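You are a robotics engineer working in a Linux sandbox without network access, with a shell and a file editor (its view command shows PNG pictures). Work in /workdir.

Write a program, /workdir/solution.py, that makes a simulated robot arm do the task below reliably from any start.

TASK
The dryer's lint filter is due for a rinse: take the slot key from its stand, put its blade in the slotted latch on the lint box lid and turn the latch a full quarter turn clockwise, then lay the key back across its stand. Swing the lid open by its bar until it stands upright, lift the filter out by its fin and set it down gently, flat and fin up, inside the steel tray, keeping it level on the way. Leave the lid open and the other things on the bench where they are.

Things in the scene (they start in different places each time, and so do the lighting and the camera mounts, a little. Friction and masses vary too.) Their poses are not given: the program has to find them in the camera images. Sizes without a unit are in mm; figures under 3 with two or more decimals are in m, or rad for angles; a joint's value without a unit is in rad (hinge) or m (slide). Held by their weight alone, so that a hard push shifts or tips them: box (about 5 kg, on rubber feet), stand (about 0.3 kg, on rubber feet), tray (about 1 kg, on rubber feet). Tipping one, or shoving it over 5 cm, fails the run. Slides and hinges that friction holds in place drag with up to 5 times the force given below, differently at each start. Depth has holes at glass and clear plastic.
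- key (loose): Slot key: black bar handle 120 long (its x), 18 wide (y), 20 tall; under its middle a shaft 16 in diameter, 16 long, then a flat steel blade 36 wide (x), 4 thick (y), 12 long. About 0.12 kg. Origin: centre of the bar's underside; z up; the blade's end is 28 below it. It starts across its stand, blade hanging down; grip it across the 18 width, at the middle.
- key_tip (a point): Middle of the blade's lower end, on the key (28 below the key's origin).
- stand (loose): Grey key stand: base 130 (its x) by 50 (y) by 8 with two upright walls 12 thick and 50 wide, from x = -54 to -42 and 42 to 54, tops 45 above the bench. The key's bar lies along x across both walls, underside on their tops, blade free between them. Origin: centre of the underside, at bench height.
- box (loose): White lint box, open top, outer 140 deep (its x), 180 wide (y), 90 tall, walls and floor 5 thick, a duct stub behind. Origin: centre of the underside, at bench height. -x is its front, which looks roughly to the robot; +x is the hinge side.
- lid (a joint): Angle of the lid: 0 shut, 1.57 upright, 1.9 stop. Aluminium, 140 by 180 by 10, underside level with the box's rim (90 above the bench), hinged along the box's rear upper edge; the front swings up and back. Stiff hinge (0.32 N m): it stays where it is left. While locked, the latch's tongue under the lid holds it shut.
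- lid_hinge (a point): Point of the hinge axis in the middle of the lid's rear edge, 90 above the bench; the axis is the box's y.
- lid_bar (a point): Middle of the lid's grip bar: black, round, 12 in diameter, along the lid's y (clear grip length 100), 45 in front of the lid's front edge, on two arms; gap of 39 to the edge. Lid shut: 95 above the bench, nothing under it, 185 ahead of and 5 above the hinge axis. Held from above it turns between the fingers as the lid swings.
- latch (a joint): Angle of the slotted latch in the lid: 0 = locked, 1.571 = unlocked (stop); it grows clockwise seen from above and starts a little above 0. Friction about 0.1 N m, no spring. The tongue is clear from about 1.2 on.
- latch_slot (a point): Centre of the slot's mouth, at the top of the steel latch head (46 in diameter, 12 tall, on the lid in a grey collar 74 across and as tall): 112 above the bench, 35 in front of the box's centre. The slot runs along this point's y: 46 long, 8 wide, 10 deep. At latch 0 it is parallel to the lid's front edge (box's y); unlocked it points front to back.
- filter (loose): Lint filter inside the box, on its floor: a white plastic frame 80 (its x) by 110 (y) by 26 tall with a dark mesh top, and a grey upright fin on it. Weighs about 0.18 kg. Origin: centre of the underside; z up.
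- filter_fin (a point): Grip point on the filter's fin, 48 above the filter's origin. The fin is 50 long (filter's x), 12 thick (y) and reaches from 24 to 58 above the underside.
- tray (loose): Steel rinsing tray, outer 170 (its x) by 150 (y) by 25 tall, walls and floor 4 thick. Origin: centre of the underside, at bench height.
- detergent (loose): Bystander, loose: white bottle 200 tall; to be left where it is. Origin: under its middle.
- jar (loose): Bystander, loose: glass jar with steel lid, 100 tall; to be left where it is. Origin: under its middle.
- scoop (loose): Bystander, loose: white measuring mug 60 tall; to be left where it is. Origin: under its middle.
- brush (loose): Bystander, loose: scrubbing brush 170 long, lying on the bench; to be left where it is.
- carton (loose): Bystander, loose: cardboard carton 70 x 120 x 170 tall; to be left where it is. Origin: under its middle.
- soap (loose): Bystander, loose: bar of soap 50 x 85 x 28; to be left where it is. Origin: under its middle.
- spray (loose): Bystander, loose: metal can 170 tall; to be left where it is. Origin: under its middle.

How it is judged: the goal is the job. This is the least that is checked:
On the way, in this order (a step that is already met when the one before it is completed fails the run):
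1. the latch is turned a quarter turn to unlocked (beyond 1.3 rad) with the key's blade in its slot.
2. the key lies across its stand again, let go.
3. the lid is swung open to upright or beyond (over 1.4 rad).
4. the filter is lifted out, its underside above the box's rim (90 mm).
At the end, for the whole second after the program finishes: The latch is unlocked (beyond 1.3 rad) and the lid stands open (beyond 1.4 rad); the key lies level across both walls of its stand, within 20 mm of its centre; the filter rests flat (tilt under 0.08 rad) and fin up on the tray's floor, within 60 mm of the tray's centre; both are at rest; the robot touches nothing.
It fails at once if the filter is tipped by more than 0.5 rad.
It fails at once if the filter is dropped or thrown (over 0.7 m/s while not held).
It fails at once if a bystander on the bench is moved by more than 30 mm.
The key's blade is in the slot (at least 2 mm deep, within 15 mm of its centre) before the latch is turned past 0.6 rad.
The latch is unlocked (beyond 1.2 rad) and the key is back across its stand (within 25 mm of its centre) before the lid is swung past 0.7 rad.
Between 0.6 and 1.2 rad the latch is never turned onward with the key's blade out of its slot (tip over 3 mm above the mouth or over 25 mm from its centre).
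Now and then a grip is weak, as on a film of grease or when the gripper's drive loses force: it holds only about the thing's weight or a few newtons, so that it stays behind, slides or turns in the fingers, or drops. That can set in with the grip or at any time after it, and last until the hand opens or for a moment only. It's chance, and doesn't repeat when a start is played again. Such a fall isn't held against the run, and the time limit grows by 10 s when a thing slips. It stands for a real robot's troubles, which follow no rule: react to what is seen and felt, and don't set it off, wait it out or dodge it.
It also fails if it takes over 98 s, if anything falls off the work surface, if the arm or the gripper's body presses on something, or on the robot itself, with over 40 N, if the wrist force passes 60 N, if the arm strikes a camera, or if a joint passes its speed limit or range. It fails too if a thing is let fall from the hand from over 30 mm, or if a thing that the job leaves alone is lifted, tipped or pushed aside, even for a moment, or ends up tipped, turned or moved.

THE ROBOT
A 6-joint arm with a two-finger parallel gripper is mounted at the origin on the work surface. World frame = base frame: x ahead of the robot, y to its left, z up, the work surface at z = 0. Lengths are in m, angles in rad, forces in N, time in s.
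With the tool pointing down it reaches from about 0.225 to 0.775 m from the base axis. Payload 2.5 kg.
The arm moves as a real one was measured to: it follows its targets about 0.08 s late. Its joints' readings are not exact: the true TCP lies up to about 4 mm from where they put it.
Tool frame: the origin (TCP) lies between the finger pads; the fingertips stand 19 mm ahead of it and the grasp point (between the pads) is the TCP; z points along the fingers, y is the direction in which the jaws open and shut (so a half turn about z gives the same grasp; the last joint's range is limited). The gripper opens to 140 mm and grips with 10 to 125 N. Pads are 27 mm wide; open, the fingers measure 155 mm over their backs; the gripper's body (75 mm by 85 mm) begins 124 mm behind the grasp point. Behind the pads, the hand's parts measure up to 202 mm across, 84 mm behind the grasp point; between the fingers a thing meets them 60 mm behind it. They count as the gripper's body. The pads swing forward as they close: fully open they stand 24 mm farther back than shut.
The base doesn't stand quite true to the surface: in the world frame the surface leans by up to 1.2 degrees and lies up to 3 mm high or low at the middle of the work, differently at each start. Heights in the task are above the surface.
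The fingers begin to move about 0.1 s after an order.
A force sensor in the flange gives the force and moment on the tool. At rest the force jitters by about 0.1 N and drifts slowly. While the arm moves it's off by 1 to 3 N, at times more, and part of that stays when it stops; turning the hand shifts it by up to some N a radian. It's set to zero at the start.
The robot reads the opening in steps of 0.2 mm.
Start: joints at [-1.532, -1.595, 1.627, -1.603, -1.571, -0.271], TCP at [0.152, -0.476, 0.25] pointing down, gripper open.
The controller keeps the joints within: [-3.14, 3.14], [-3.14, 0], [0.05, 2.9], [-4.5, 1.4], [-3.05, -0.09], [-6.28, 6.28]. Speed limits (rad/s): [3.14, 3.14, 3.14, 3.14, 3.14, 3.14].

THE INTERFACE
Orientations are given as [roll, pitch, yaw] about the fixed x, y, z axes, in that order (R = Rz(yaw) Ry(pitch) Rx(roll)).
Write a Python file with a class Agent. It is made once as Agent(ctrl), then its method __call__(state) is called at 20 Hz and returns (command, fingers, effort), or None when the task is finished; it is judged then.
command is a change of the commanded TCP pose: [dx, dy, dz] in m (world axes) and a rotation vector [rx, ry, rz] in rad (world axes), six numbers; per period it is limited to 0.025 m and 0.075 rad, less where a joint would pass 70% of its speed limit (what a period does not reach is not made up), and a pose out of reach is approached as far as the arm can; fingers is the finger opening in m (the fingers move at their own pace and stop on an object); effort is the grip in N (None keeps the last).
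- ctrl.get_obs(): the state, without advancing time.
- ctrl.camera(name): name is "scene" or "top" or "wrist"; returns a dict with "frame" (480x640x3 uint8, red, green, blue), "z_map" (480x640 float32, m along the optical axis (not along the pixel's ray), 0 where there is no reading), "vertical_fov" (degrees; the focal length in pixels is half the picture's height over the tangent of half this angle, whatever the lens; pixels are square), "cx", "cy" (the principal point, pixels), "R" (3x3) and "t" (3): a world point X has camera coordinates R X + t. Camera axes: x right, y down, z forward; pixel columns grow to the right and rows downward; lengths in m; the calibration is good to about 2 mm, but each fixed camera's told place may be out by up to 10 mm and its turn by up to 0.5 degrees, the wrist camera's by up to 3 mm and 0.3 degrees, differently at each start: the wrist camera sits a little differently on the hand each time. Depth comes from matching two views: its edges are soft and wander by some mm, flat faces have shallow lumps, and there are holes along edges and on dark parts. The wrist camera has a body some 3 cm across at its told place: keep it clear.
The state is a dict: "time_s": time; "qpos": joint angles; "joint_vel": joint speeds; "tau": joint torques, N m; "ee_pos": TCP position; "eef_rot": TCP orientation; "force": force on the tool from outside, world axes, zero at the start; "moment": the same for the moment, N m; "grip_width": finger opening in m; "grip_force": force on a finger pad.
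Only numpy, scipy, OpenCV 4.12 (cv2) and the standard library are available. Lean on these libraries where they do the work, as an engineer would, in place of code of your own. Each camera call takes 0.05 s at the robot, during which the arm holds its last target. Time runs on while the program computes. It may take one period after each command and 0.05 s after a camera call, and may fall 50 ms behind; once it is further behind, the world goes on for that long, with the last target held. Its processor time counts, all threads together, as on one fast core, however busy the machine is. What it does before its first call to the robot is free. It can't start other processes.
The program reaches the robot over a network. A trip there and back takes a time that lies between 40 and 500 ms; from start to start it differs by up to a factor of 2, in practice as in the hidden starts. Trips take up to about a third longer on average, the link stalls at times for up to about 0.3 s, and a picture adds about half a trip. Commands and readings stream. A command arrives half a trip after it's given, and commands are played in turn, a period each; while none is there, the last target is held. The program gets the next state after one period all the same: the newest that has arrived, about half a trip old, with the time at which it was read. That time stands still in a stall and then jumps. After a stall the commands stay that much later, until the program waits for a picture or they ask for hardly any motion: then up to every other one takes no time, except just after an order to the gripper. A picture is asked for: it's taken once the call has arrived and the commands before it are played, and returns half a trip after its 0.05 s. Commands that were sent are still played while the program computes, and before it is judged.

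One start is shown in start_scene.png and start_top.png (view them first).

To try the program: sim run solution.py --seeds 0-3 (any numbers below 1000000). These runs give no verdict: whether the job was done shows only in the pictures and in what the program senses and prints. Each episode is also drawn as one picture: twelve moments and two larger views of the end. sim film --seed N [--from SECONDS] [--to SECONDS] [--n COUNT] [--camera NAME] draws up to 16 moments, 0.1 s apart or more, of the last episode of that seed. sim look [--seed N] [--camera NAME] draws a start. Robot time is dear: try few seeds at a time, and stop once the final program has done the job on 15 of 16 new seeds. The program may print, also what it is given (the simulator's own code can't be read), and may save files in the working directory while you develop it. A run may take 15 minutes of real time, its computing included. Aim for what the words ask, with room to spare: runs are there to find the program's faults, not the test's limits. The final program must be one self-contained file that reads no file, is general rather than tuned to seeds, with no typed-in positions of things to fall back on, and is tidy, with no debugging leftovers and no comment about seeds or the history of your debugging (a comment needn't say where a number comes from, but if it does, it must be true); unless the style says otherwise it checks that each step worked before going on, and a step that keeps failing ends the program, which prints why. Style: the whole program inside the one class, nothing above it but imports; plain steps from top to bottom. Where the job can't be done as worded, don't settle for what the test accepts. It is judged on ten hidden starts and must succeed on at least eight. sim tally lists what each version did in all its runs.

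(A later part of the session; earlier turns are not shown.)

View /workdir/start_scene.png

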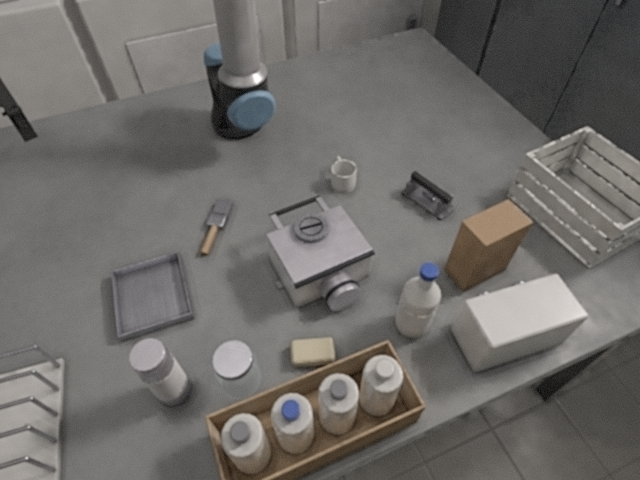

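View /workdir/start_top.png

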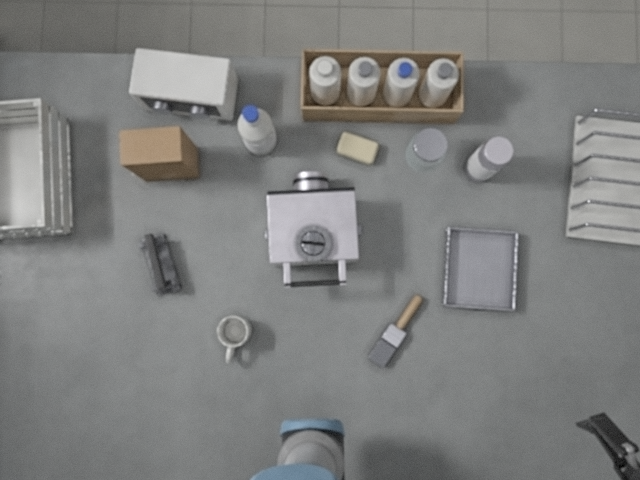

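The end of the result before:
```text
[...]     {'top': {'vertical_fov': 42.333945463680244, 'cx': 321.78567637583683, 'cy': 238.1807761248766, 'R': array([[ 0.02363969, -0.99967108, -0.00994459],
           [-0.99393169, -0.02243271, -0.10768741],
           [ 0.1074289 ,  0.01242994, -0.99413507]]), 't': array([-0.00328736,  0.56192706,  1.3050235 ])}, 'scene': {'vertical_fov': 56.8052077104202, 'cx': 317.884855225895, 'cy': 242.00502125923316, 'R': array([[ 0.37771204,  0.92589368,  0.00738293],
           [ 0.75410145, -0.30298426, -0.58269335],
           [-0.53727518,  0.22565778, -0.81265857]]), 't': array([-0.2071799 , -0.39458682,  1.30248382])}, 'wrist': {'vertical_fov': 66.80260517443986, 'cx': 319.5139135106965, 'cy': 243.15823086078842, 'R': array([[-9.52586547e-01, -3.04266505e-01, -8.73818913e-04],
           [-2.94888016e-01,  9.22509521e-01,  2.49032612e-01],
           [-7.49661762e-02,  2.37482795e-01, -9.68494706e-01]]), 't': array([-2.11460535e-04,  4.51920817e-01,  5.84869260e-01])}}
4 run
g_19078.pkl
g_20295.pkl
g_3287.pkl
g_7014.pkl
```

```bash
cd /workdir; cat > u.py <<'E'
import numpy as np,cv2,pickle,glob
from scipy.spatial.transform import Rotation as Ro
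np.set_printoptions(precision=4,suppress=True,linewidth=160)
def cloud(c):
    f=240/np.tan(np.radians(c['vertical_fov'])/2); v,u=np.mgrid[:480,:640]; z=c['z_map']
    P=np.stack([(u-c['cx'])/f*z,(v-c['cy'])/f*z,z],-1)
    return (P-c['t'])@c['R']
def hm(c,lo=-.01,hi=.13,pl=(0,0,0)):
    P=cloud(c); h=P[...,2]-pl[0]*P[...,0]-pl[1]*P[...,1]-pl[2]
    im=cv2.applyColorMap(np.clip((h-lo)/(hi-lo)*255,0,255).astype(np.uint8),cv2.COLORMAP_TURBO); im[c['z_map']==0]=0
    return im
def plane(c):
    P=cloud(c)[c['z_map']>0]; P=P[abs(P[:,2])<.03]; A=np.c_[P[:,:2],np.ones(len(P))];m=np.ones(len(P),bool)
    for t in(.015,.008,.005,.004):
        p=np.linalg.lstsq(A[m],P[m,2],rcond=None)[0]; m=abs(A@p-P[:,2])<t
    return p
E
python3 -c "
from u import *
rows=[]
for f in sorted(glob.glob('data/g_*'))[:4]:
    d=pickle.load(open(f,'rb'))
    print([plane(d[n]) for n in ('top','scene','wrist')])
    rows.append(np.hstack([hm(d[n],pl=plane(d[n])) for n in ('top','scene','wrist')]))
    R=Ro.from_euler('xyz',d['st']['eef_rot']).as_matrix();c=d['wrist']
    print(R.T@(-c['R'].T@c['t']-d['st']['ee_pos']));print(R.T@c['R'].T)
cv2.imwrite('m.png',np.vstack(rows[:3]))"
```

View /workdir/m.png

```text
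[array([-0.0185,  0.0068,  0.0056]), array([-0.0141,  0.0033,  0.0021]), array([-0.0223,  0.0032,  0.0092])]
[ 0.0833  0.001  -0.2037]
[[-0.0006 -0.9685 -0.249 ]
 [ 1.     -0.0004 -0.001 ]
 [ 0.0009 -0.249   0.9685]]
[array([0.0081, 0.0158, 0.0013]), array([ 0.0044,  0.022 , -0.0075]), array([-0.0048,  0.0158, -0.003 ])]
[ 0.0833  0.001  -0.2037]
[[-0.0006 -0.9685 -0.249 ]
 [ 1.     -0.0004 -0.001 ]
 [ 0.0009 -0.249   0.9685]]
[array([ 0.0188,  0.0005, -0.0096]), array([ 0.0225,  0.0028, -0.022 ]), array([ 0.0154,  0.0105, -0.0129])]
[ 0.0833  0.001  -0.2037]
[[-0.0006 -0.9685 -0.249 ]
 [ 1.     -0.0004 -0.001 ]
 [ 0.0009 -0.249   0.9685]]
[array([-0.0019,  0.0131,  0.0054]), array([-0.0059,  0.0172,  0.0155]), array([-0.003 ,  0.0161,  0.0044])]
[ 0.0833  0.001  -0.2037]
[[-0.0006 -0.9685 -0.249 ]
 [ 1.     -0.0004 -0.001 ]
 [ 0.0009 -0.249   0.9685]]
```

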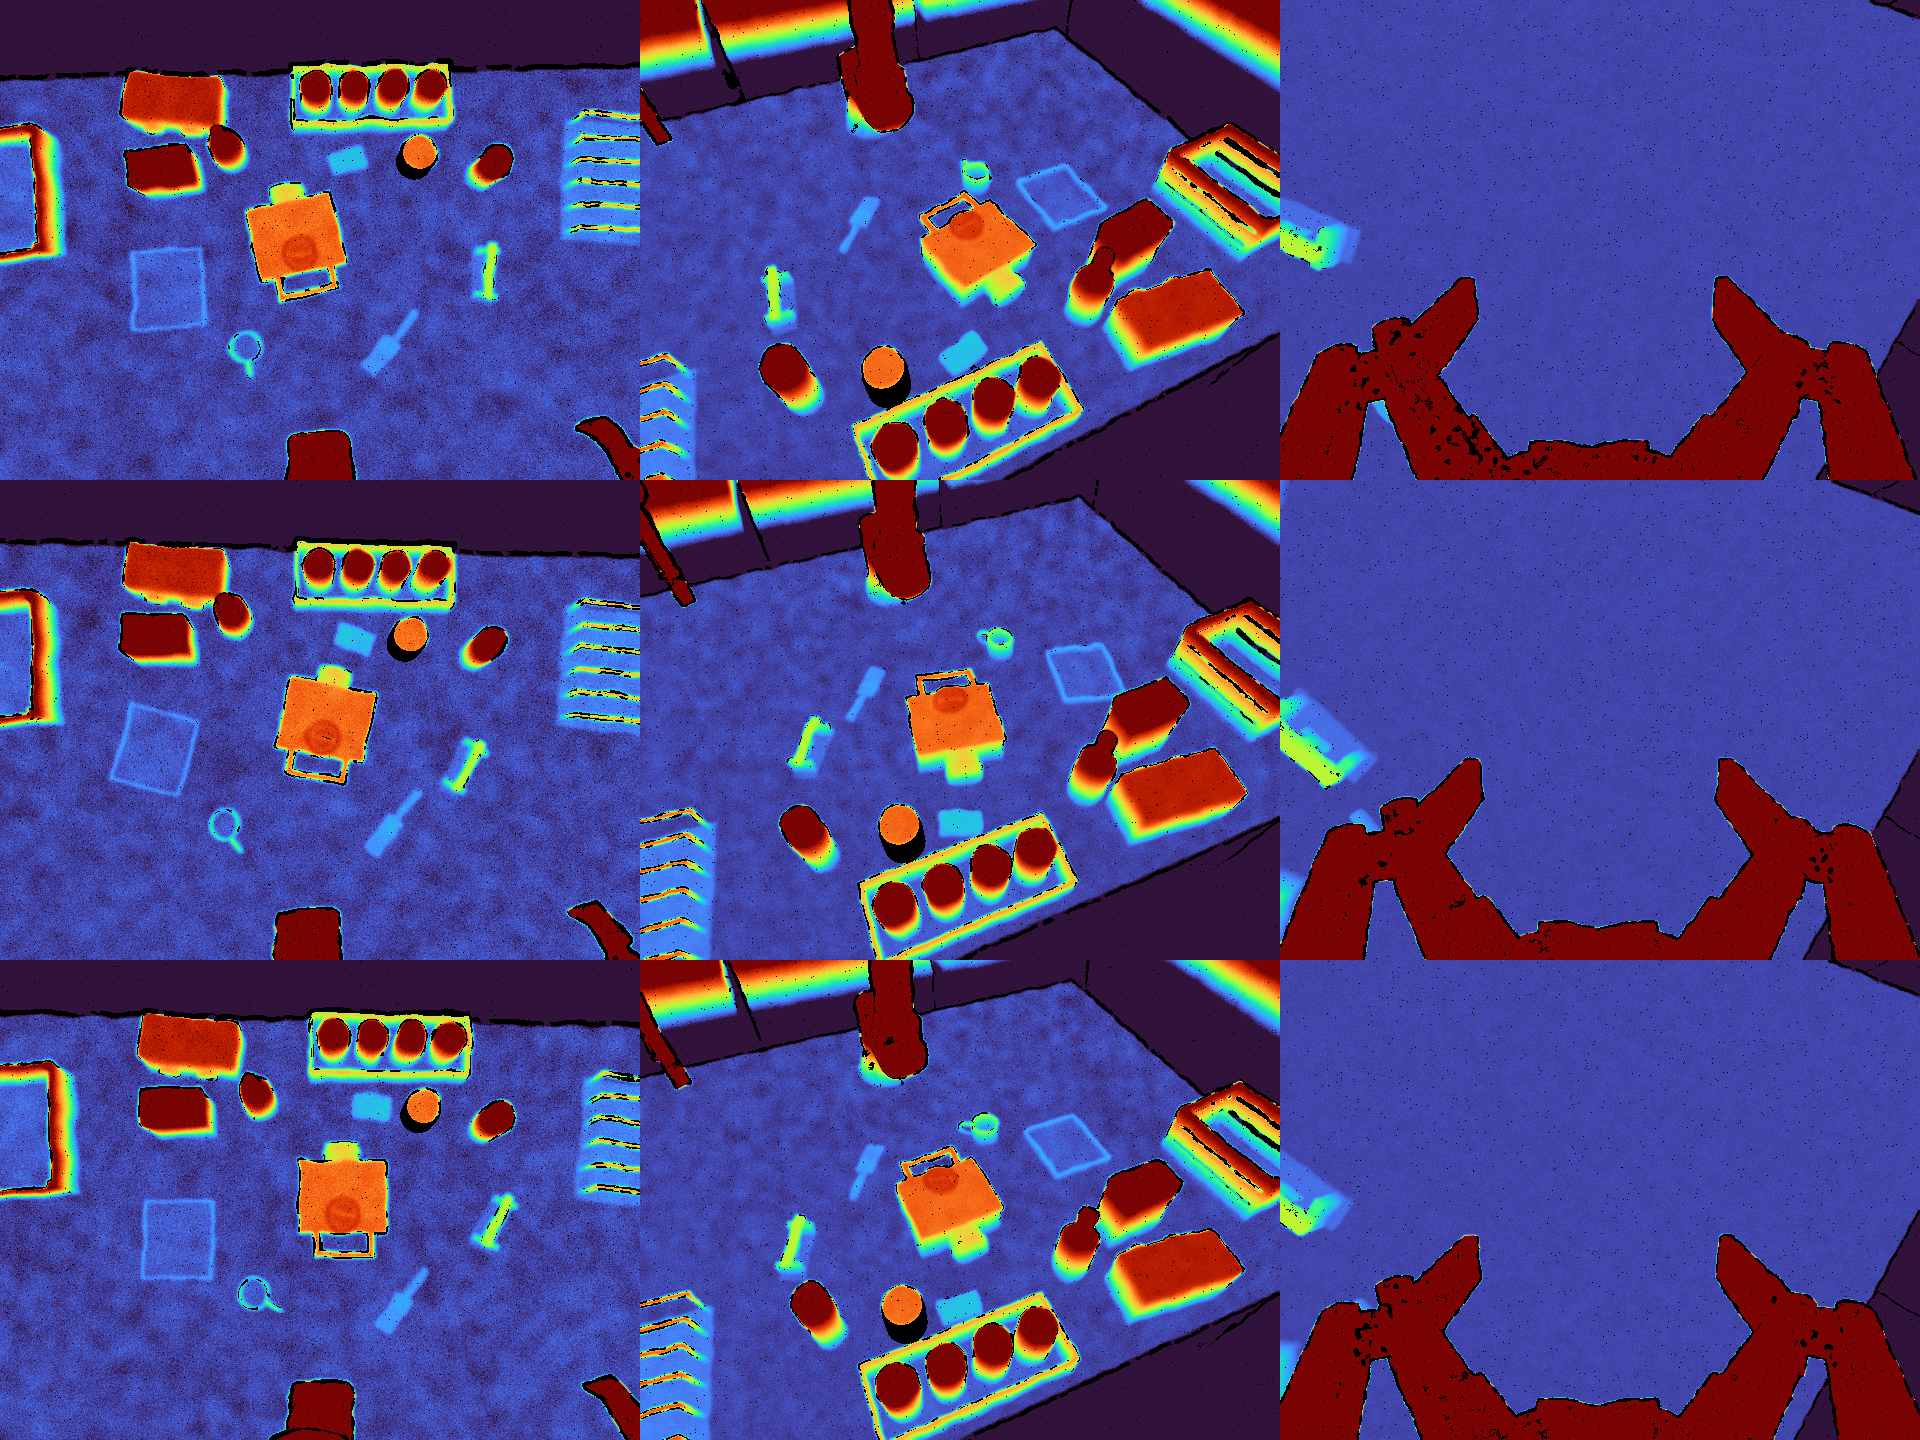

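```bash
cd /workdir; cat > explore.py <<'E'
import cv2, pickle
import numpy as np
from scipy.spatial.transform import Rotation
class Agent:
    DT=.05
    def __init__(self, ctrl):
        self.ctrl=ctrl; self.fingers=.14; self.effort=40; self.steps=self.job(); self.shots=[]; self.log=[]
    def __call__(self, state):
        self.state=state
        r=next(self.steps,None)
        self.log.append((state,self.pos.copy()))
        if r is None: pickle.dump((self.shots,self.log),open('/workdir/data/e_%d.pkl'%int(abs(self.shots[0]['t'][0])*1e6),'wb'))
        return r
    def shoot(self,name):
        c=self.ctrl.camera(name); c['st']=self.ctrl.get_obs(); self.shots.append(c)
        f=240/np.tan(np.radians(c['vertical_fov'])/2); v,u=np.mgrid[:480,:640]; z=c['z_map']
        P=np.stack([(u-c['cx'])/f*z,(v-c['cy'])/f*z,z],-1)
        return ((P-c['t'])@c['R'])[z>0]
    def down(self,yaw): return Rotation.from_euler('xyz',[np.pi,0,yaw])
    def send(self,p,r):
        d=np.r_[p-self.pos,(r*self.rot.inv()).as_rotvec()]; self.pos,self.rot=p,r
        yield d,self.fingers,self.effort
    def move(self,p,r,v=.4,w=1.3):
        p0,r0=self.pos,self.rot; d=np.array(p)-p0; a=(r*r0.inv()).as_rotvec()
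        n=int(max(6,1.57*max(np.linalg.norm(d)/v,np.linalg.norm(a)/w)/self.DT))+1
        for i in range(1,n+1):
            s=.5-.5*np.cos(np.pi*i/n)
            yield from self.send(p0+s*d,Rotation.from_rotvec(s*a)*r0)
        for i in range(10): yield from self.send(self.pos,self.rot)
        print(self.state['time_s'],self.state['ee_pos']-self.pos,self.state['force'])
    def match(self,H,blocks,top,yaws):
        g=np.arange(-35,36)*.004; X,Y=np.meshgrid(g,g,indexing='ij'); best=(9,)
        H=np.clip(H,0,top).astype(np.float32)
        for a in yaws:
            x=(X*np.cos(a)+Y*np.sin(a))*1e3; y=(-X*np.sin(a)+Y*np.cos(a))*1e3
            T=np.zeros(X.shape,np.float32);M=T.copy()
            for x0,x1,hw,h in blocks:
                m=(x>=x0)&(x<=x1)&(abs(y)<=hw);T[m]=h/1e3;M[m]=1
            s=cv2.matchTemplate(H,T,cv2.TM_SQDIFF,mask=M)/(T*T).sum()
            lo,_,at,_=cv2.minMaxLoc(s)
            if lo<best[0]: best=(lo,np.array([(at[1]+35)*.004-.1,(at[0]+35)*.004-.8]),a)
        return best
    def job(self):
        self.pos=self.state['ee_pos'].copy(); self.rot=Rotation.from_euler('xyz',self.state['eef_rot'])
        P=self.shoot('top'); Q=P[abs(P[:,2])<.035][::20];A=np.c_[Q[:,:2],np.ones(len(Q))];m=np.ones(len(Q),bool)
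        for t in(.015,.008,.005,.004):
            pl=np.linalg.lstsq(A[m],Q[m,2],rcond=None)[0]; m=abs(A@pl-Q[:,2])<t
        h=P[:,2]-P[:,:2]@pl[:2]-pl[2]
        ij=np.rint((P[:,:2]+[.1,.8])/.004).astype(int);ok=(ij>=0).all(1)&(ij<[250,400]).all(1);k=ij[ok]@[400,1]
        H=(np.bincount(k,h[ok],100000)/np.maximum(1,np.bincount(k,None,100000))).reshape(250,400)
        box=self.match(H,[(-135,90,110,0),(-121,-109,60,80),(-70,70,90,100),(-65,-5,30,112)],.2,np.arange(-.9,.9,.06))
        key=self.match(H,[(-85,85,45,0),(-54,54,25,35),(-42,42,25,8),(-60,60,9,62)],.15,np.arange(-1.57,1.57,.08))
        tray=self.match(H,[(-100,100,90,0),(-87,87,77,12),(-79,79,69,4)],.06,np.arange(-1.57,1.57,.08))
        print(box,key,tray)
        z=lambda p,h:np.r_[p,p@pl[:2]+pl[2]+h]
        L=box[1]-.035*np.array([np.cos(box[2]),np.sin(box[2])])
        yield from self.move(z(L,.25),self.down(box[2]-np.pi/2)); self.shoot('wrist')
        yield from self.move(z(L,.16),self.down(box[2]-np.pi/2)); self.shoot('wrist')
        yield from self.move(z(L,.16),self.down(box[2]-np.pi)); self.shoot('wrist')
        yield from self.move(z(tray[1],.18),self.down(tray[2]-np.pi)); self.shoot('wrist')
        yield from self.move(z(key[1],.18),self.down(key[2]-np.pi))
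        yield from self.move(z(key[1],.113),self.down(key[2]-np.pi)); self.shoot('wrist')
        self.shoot('top')
E
sim run explore.py --seeds 0-2; ls data
```

```text
seed 0: ran (15.16 s, 0.6 s of it while the program computed)
  peaks (forces smoothed over 0.04 s; joint_speed as a share of its limit): {'wrist_N': 2.83, 'joint_speed': 0.41}
  printed:
    (0.147685706615448, array([ 0.596, -0.024]), np.float64(-0.18000000000000071)) (0.22100211679935455, array([ 0.504, -0.304]), np.float64(0.35000000000000164)) (0.42063894867897034, array([0.532, 0.36 ]), np.float64(-0.369999999999999))
    3.6583 [ 3.87602752e-06  2.72672270e-06 -2.93929279e-07] [ 3.15400076 -1.77306936  0.05717248]
    4.7 [ 2.40951607e-07 -3.05511845e-07 -4.92050390e-06] [ 2.93807202 -1.42527164 -0.39369568]
    7.2417 [ 2.28679229e-07 -3.02083792e-07  1.62708654e-06] [  4.49220578 -12.79384805  -0.30285986]
    9.375 [ 1.40384820e-07  3.37918220e-06 -1.76767849e-06] [  3.38072563 -15.10402098  -0.11142644]
    12.7083 [ 2.01803614e-06 -2.60783597e-06 -1.45951168e-06] [ 6.32339342 -8.49645509  0.16365271]
    13.5583 [ 4.15292202e-07  4.39688410e-06 -3.98609666e-06] [ 5.8743202  -9.71002281  0.13312685]
seed 1: ran (15.17 s, 0.58 s of it while the program computed)
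  peaks (forces smoothed over 0.04 s; joint_speed as a share of its limit): {'wrist_N': 2.94, 'joint_speed': 0.41}
  printed:
    (0.144224613904953, array([0.576, 0.06 ]), np.float64(0.17999999999999894)) (0.2333712875843048, array([ 0.5  , -0.344]), np.float64(-0.12999999999999878)) (0.48132649064064026, array([0.476, 0.344]), np.float64(0.03000000000000136))
    3.7917 [-1.75473744e-06  5.19788496e-06 -7.00204771e-06] [-0.31298691  0.31918865 -0.27229975]
    4.8917 [-1.01142867e-06  1.14304367e-06 -9.68456832e-06] [-0.5406986   0.3479271   0.10275046]
    7.45 [ 2.92709594e-06  5.48277308e-07 -2.15494548e-06] [-7.64231304  1.63090496  0.08962882]
    9.3 [-5.94290970e-07  1.95175329e-06 -5.47278797e-06] [-8.45306989  2.53894469 -0.07800324]
    12.6917 [-1.98806066e-07 -7.55611873e-07 -5.79401128e-06] [-9.01749463  3.95230512  0.75892062]
    13.5417 [ 2.11694816e-07 -1.20020978e-06 -8.89173092e-06] [-8.63685434  3.91292788  0.46862818]
seed 2: ran (15.04 s, 0.57 s of it while the program computed)
  peaks (forces smoothed over 0.04 s; joint_speed as a share of its limit): {'wrist_N': 2.79, 'joint_speed': 0.41}
  printed:
    (0.13589535653591156, array([ 0.58, -0.02]), np.float64(-0.18000000000000071)) (0.21969836950302124, array([ 0.488, -0.324]), np.float64(-0.5299999999999991)) (0.36554399132728577, array([0.516, 0.348]), np.float64(-0.20999999999999885))
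    3.575 [-2.06118259e-06  1.59173929e-06  1.38701045e-07] [-0.30549482 -1.35066028  0.37308838]
    4.6167 [-4.80557562e-06 -1.83463879e-07 -9.37586315e-06] [ 0.4781022  -0.8229018   0.53207488]
    7.175 [-2.13297122e-06 -4.98109601e-06 -1.82757138e-06] [-2.86343731 -0.21622471 -0.0708621 ]
    9.275 [-6.59307730e-06  4.21363798e-07 -8.15164914e-06] [-2.68291389 -0.64970773 -0.31771474]
    12.5667 [-5.63629540e-06  5.34107111e-06 -2.97209810e-06] [-3.39216868  0.23400265 -0.49223015]
    13.4167 [-5.55881800e-06 -4.73854181e-06 -4.96139293e-06] [-4.00280633 -0.18846065  0.10011413]
seed 0 drawn, picture: /workdir/pics/film_7_0.png
seed 1 drawn, picture: /workdir/pics/film_7_1.png
seed 2 drawn, picture: /workdir/pics/film_7_2.png
3 run
e_19078.pkl
e_20295.pkl
e_7014.pkl
g_19078.pkl
g_20295.pkl
g_3287.pkl
g_7014.pkl
```

```bash
cd /workdir; python3 -c "
from u import *
rows=[]
for f in sorted(glob.glob('data/e_*')):
    S,L=pickle.load(open(f,'rb'))
    print(np.array([plane(c) for c in S]))
    rows.append(np.hstack([S[i]['frame'][...,::-1] for i in (2,3,5)]))
    rows.append(np.hstack([hm(S[i],pl=plane(S[i])) for i in (2,3,5)]))
cv2.imwrite('m.png',np.vstack(rows[:4]))
for s,p in L[:70:3]: print(s['time_s'],s['ee_pos'],p,s['force'],s['moment'])
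"
```

View /workdir/m.png

View /workdir/pics/film_7_0.png

```text
[[-0.0185  0.0068  0.0056]
 [-0.0186 -0.0037  0.0077]
 [-0.0186 -0.0046  0.008 ]
 [-0.0185 -0.0061  0.0084]
 [-0.0134 -0.0106  0.0089]
 [-0.0224 -0.0061  0.0082]
 [-0.0186  0.0067  0.0056]]
[[ 0.0081  0.0158  0.0013]
 [-0.002   0.0089 -0.0021]
 [-0.0023  0.0083 -0.002 ]
 [-0.0008  0.0099 -0.0027]
 [ 0.0053  0.0083 -0.0033]
 [-0.0026  0.0124 -0.0023]
 [ 0.0081  0.0155  0.0013]]
[[-0.0019  0.0131  0.0054]
 [ 0.0008  0.0059  0.0011]
 [ 0.0004  0.0055  0.0013]
 [-0.0047  0.0002  0.0041]
 [ 0.0005 -0.0008  0.0065]
 [-0.0044  0.0036  0.0017]
 [-0.0016  0.0128  0.0053]]
0.0 [ 0.1524 -0.4762  0.2502] [ 0.1529 -0.4757  0.2502] [0. 0. 0.] [-0.     -0.0007  0.0004]
0.8583 [ 0.1527 -0.4759  0.2502] [ 0.1591 -0.4687  0.2503] [-0.1542 -1.1768  0.1936] [-0.0733  0.0494 -0.005 ]
1.0083 [ 0.1576 -0.4703  0.2501] [ 0.1727 -0.4535  0.2504] [-0.2094 -0.313  -0.6702] [-0.0824  0.0888 -0.009 ]
1.1583 [ 0.1698 -0.4567  0.2503] [ 0.1931 -0.4307  0.2506] [-0.4237 -0.7512 -0.0833] [-0.0938  0.0817 -0.0101]
1.3 [ 0.1878 -0.4367  0.2505] [ 0.2195 -0.4011  0.2508] [-1.7359 -0.7696 -0.2638] [-0.0613  0.0871  0.0004]
1.4583 [ 0.2144 -0.407   0.2508] [ 0.251  -0.3658  0.2511] [ 0.1575 -1.0364 -1.0741] [-0.0717  0.0287 -0.004 ]
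1.6 [ 0.2432 -0.3748  0.2511] [ 0.2864 -0.3261  0.2515] [ 0.3956  0.8726 -0.2061] [-0.0386  0.0217  0.0004]
1.7583 [ 0.2798 -0.3339  0.2514] [ 0.3244 -0.2836  0.2518] [ 0.3977  0.1584 -1.4342] [-0.0305  0.0166  0.0079]
1.9083 [ 0.3174 -0.2919  0.2518] [ 0.3636 -0.2396  0.2522] [ 1.739  -1.084  -0.1559] [-0.0385 -0.0207  0.0042]
2.0583 [ 0.3564 -0.2482  0.2522] [ 0.4025 -0.196   0.2526] [ 1.6667 -0.6097 -0.1402] [-0.0314 -0.0305  0.0031]
2.2083 [ 0.3954 -0.2044  0.2526] [ 0.4398 -0.1542  0.2529] [-0.3884 -0.5769  0.0138] [-0.0024 -0.038  -0.0012]
2.3583 [ 0.433  -0.1622  0.253 ] [ 0.474  -0.1158  0.2532] [ 1.6542 -0.2143 -0.8061] [-0.0113 -0.0771 -0.0071]
2.5083 [ 0.4678 -0.1231  0.2533] [ 0.5039 -0.0823  0.2535] [ 1.8073 -1.8152 -1.0573] [-0.0091 -0.1272 -0.0158]
2.6583 [ 0.4986 -0.0885  0.2535] [ 0.5284 -0.0548  0.2538] [ 3.1092 -0.7437 -0.2121] [ 0.0147 -0.1342 -0.0002]
2.8083 [ 0.5241 -0.0598  0.2537] [ 0.5466 -0.0345  0.2539] [ 3.6612 -1.1808 -0.6701] [ 0.0092 -0.156  -0.0108]
2.9583 [ 0.5435 -0.038   0.2539] [ 0.5578 -0.022   0.254 ] [ 3.466  -0.8692  0.4783] [ 0.0145 -0.1805 -0.0117]
3.1083 [ 0.556  -0.024   0.2539] [ 0.5616 -0.0177  0.2541] [ 4.6112 -0.2453 -0.3912] [ 0.0074 -0.1893 -0.0065]
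3.25 [ 0.5611 -0.0182  0.254 ] [ 0.5616 -0.0177  0.2541] [ 3.9316 -1.5839  0.3752] [-0.0158 -0.1766  0.0006]
3.4 [ 0.5616 -0.0177  0.254 ] [ 0.5616 -0.0177  0.2541] [ 3.1969 -1.745   0.1611] [-0.076  -0.1106 -0.0051]
3.5583 [ 0.5616 -0.0177  0.2541] [ 0.5616 -0.0177  0.2541] [ 2.9923 -1.6855  0.2609] [-0.0695 -0.1055 -0.0059]
3.85 [ 0.5616 -0.0177  0.2541] [ 0.5616 -0.0177  0.2409] [ 2.9302 -1.6153  0.1011] [-0.0776 -0.1065 -0.0052]
4.0 [ 0.5621 -0.0179  0.2457] [ 0.5616 -0.0177  0.1918] [ 2.354  -0.6514  3.1392] [-0.0578 -0.1082  0.0031]
4.15 [ 0.562  -0.0178  0.2018] [ 0.5616 -0.0177  0.1641] [ 3.7168 -2.0299 -1.0582] [-0.0448 -0.1313  0.0061]
4.3 [ 0.561  -0.0176  0.1666] [ 0.5616 -0.0177  0.1641] [ 3.7992 -1.7007 -3.0608] [-0.0665 -0.1136  0.0032]
```

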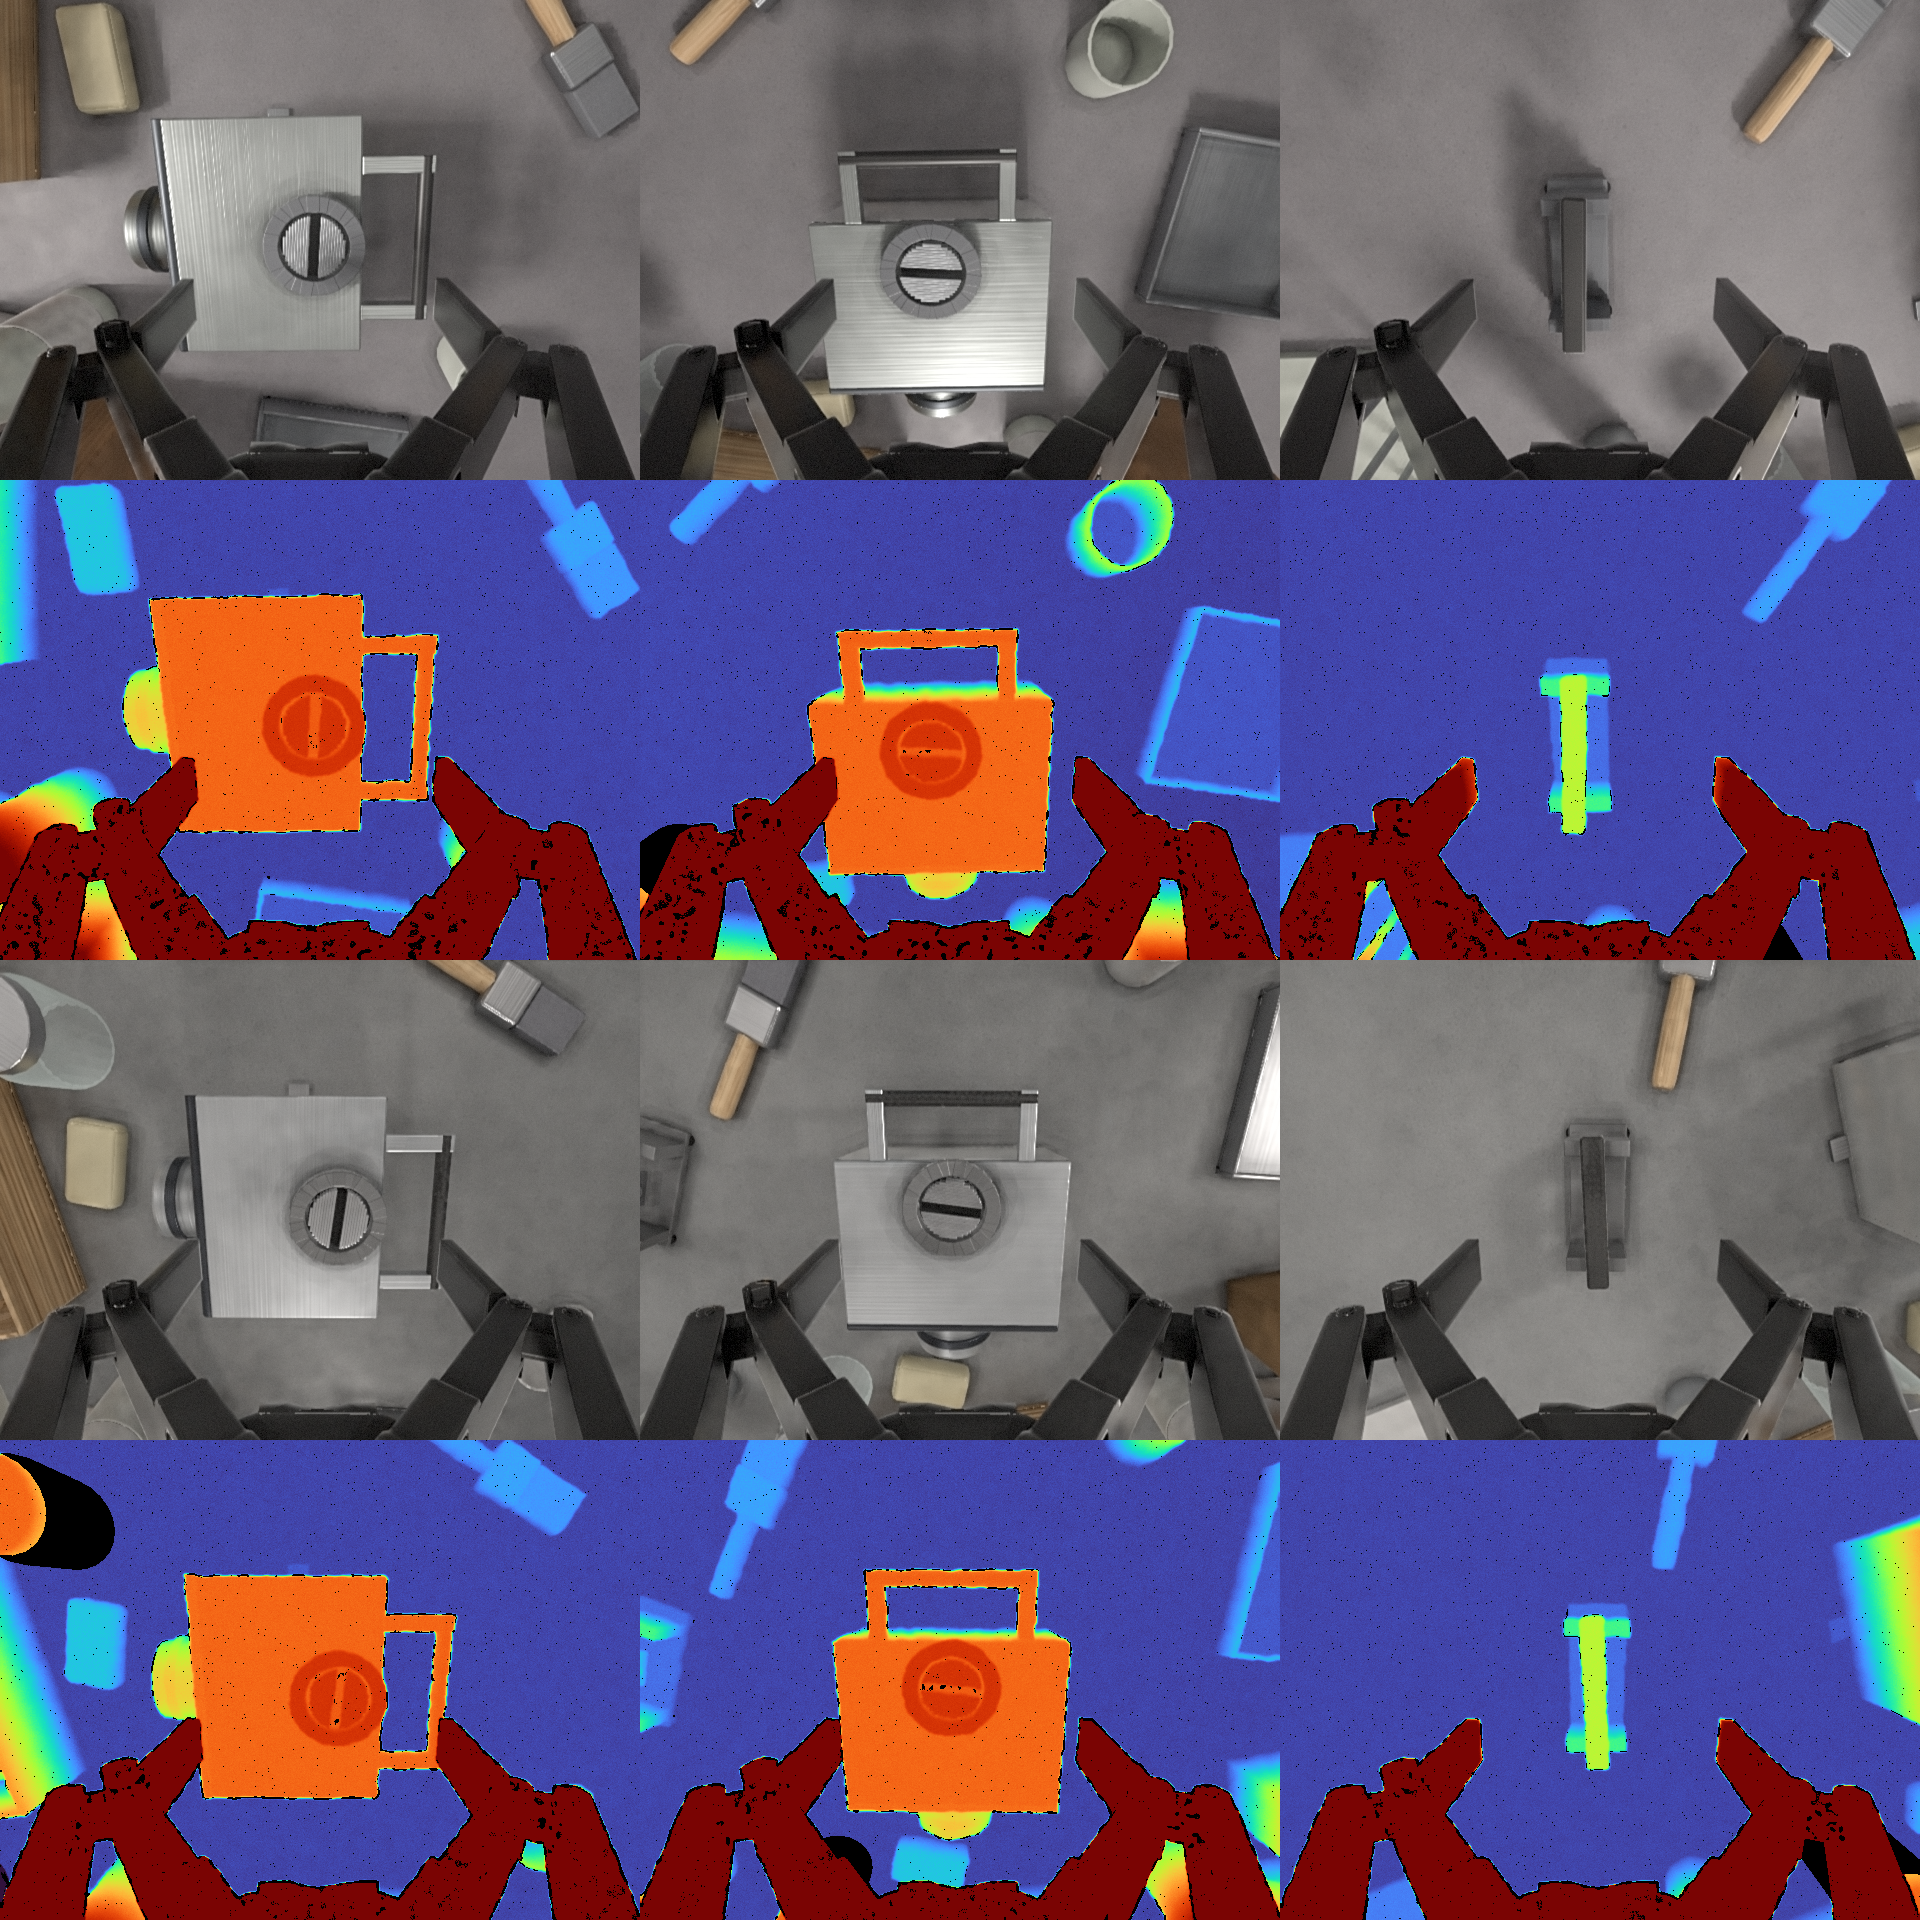

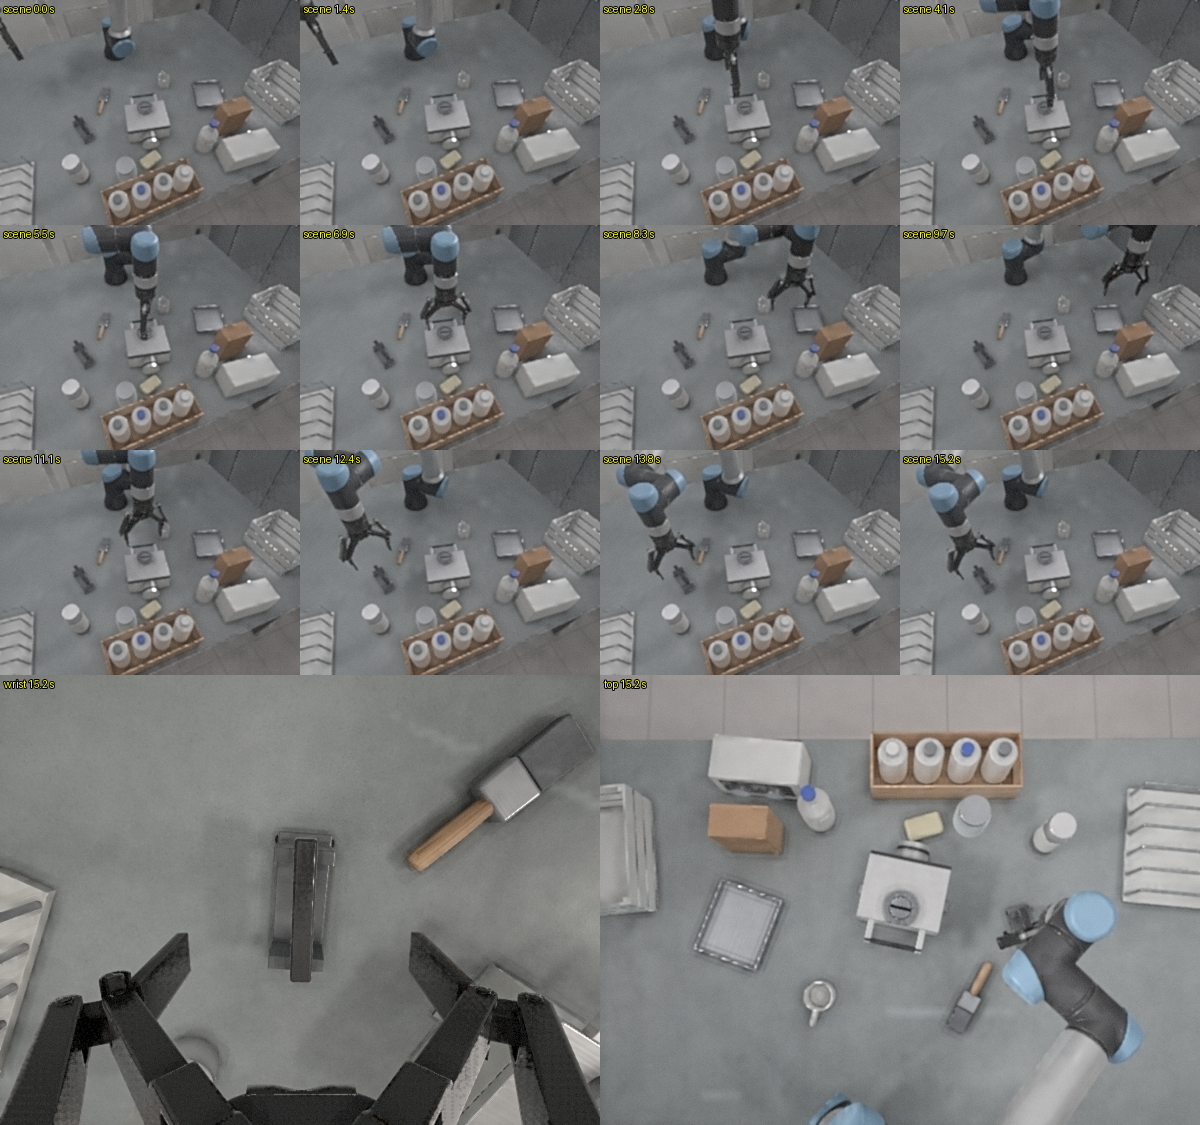

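```bash
cd /workdir; cat > t1.py <<'E'
from u import *
def ortho(c,pl,ctr,H,half,res=.0005):
    g=np.arange(-half,half+1e-9,res);X,Y=np.meshgrid(g+ctr[0],g+ctr[1],indexing='ij')
    W=np.stack([X,Y,pl[0]*X+pl[1]*Y+pl[2]+H],-1);C=W@c['R'].T+c['t'];f=240/np.tan(np.radians(c['vertical_fov'])/2)
    u=(C[...,0]/C[...,2]*f+c['cx']).astype('f4');v=(C[...,1]/C[...,2]*f+c['cy']).astype('f4')
    P=cloud(c);h=(P[...,2]-P[...,:2]@pl[:2]-pl[2]).astype('f4');h[c['z_map']==0]=-1;h=cv2.medianBlur(h,3)
    return W[...,:2],cv2.remap(c['frame'].mean(2).astype('f4'),u,v,1),cv2.remap(h,u,v,0)
ims=[]
for f in sorted(glob.glob('data/e_*')):
    S,L=pickle.load(open(f,'rb'));row=[]
    for i in (1,2,3):
        c=S[i];pl=plane(c);XY,G,H=ortho(c,pl,c['st']['ee_pos'],.112,.06)
        m=((H>.106)&(H<.125)).astype('u1');cn=max(cv2.findContours(m,0,1)[0],key=cv2.contourArea);m=cv2.drawContours(m*0,[cn],0,1,-1)>0
        ctr=XY[m].mean(0);top=np.median(H[m]);r=np.linalg.norm(XY-ctr,axis=2)
        ins=r<.019;lo,hi=np.percentile(G[ins],[10,60]);w=np.clip(((lo+hi)/2-G)/(hi-lo)*2+.5,0,1)*ins
        mu=(XY*w[...,None]).sum((0,1))/w.sum();cv=np.cov(XY[ins].T,aweights=w[ins]);a=.5*np.arctan2(2*cv[0,1],cv[0,0]-cv[1,1])%np.pi
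        g=np.arange(-60,61)*.5;rr=np.hypot(*np.meshgrid(g,g));T=np.exp(-(rr-24)**2/2);T2=np.exp(-(rr-24)**2/12);T=T/T.sum()-T2/T2.sum()
        s=cv2.filter2D(np.log(G+5),-1,T.astype('f4'));s[r>.005]=9;k=np.unravel_index(s.argmin(),s.shape)
        row.append(cv2.resize(G,None,fx=2,fy=2))
        XY2,G2,H2=ortho(c,pl,ctr,.1,.16,.001);m2=((H2>.094)&(H2<.118)).astype('u1');m2=cv2.morphologyEx(m2,cv2.MORPH_CLOSE,np.ones((9,9)));m2=cv2.morphologyEx(m2,cv2.MORPH_OPEN,cv2.getStructuringElement(2,(25,25)))
        n,lab=cv2.connectedComponents(m2);rc=cv2.minAreaRect((XY2[lab==lab[160,160]]*1e3).astype('f4'))
        print(i,ctr*1e3,'R %.1f top %.1f'%(np.sqrt(m.sum()/np.pi)/2,top*1e3),'slot',(mu-ctr)*1e3,'%.3f'%(a-np.pi/2),'ring',(XY[k]-ctr)*1e3,'lid',np.round(np.array(rc[0])-ctr*1e3,1),np.round(rc[1],1),'%.3f'%np.radians((rc[2]+45)%90-45))
    c=S[5];pl=plane(c);XY,G,H=ortho(c,pl,c['st']['ee_pos'],.065,.09);m=abs(H-.065)<.008
    print('key',XY[m].mean(0),np.median(H[m]),cv2.minAreaRect((XY[m]*1e3).astype('f4')))
    row.append(cv2.resize(G,(482,482)))
    ims.append(np.hstack(row))
cv2.imwrite('m.png',np.vstack(ims))
E
python3 t1.py
```

View /workdir/m.png

```text
1 [548.2747  38.314 ] R 36.8 top 111.9 slot [-0.1559  0.0597] 0.129 ring [-0.2031 -0.576 ] lid [35.9  7.3] [149.  179.1] 0.197
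2 [548.0784  38.6703] R 36.9 top 112.2 slot [-0.546   0.3754] 0.163 ring [-0.01    0.0642] lid [36.1  7.1] [148.6 179.9] 0.204
3 [547.8217  34.1965] R 36.9 top 111.8 slot [0.6461 0.0102] 0.127 ring [0.7429 0.0386] lid [35.2  6.7] [149.7 179. ] 0.201
key [ 0.5038 -0.3626] 0.065215014 ((500.70513916015625, -327.2339782714844), (117.63690948486328, 116.6377182006836), 6.095861434936523)
1 [531.1288 -15.0557] R 36.6 top 111.7 slot [-0.5277  0.0481] -0.314 ring [-0.5691  0.3244] lid [36.1 -6.8] [177.3 148.7] -0.183
2 [531.1409 -14.7433] R 36.6 top 111.9 slot [-0.3934  0.038 ] -0.312 ring [-0.5765  0.5081] lid [35.7 -6.8] [177.3 149.7] -0.179
3 [533.243  -17.3491] R 36.8 top 111.9 slot [ 0.0754 -0.0725] -0.310 ring [-0.1796  0.6101] lid [35.7 -6.6] [179.3 148.9] -0.196
key [ 0.4807 -0.3231] 0.06505808 ((501.57379150390625, -284.5447692871094), (105.74275970458984, 118.50341033935547), 62.03015899658203)
1 [551.2053 -17.2868] R 36.7 top 111.6 slot [-0.4852  0.119 ] -0.244 ring [-0.637   0.5518] lid [35.6 -7.8] [177.7 148.7] -0.214
2 [550.708  -16.8619] R 36.8 top 111.9 slot [-0.4122 -0.0327] -0.244 ring [-0.6412  0.6314] lid [35.1 -7.7] [178.8 150.1] -0.217
3 [552.2978 -18.9579] R 36.8 top 111.9 slot [ 0.0318 -0.0309] -0.244 ring [-0.231   0.7274] lid [35.2 -7.6] [179.6 149. ] -0.219
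key [ 0.4969 -0.3034] 0.06522957 ((527.494140625, -313.48345947265625), (81.28399658203125, 166.5192108154297), 71.44739532470703)
[ WARN:0@1.058] global loadsave.cpp:1063 imwrite_ Unsupported depth image for selected encoder is fallbacked to CV_8U.
```

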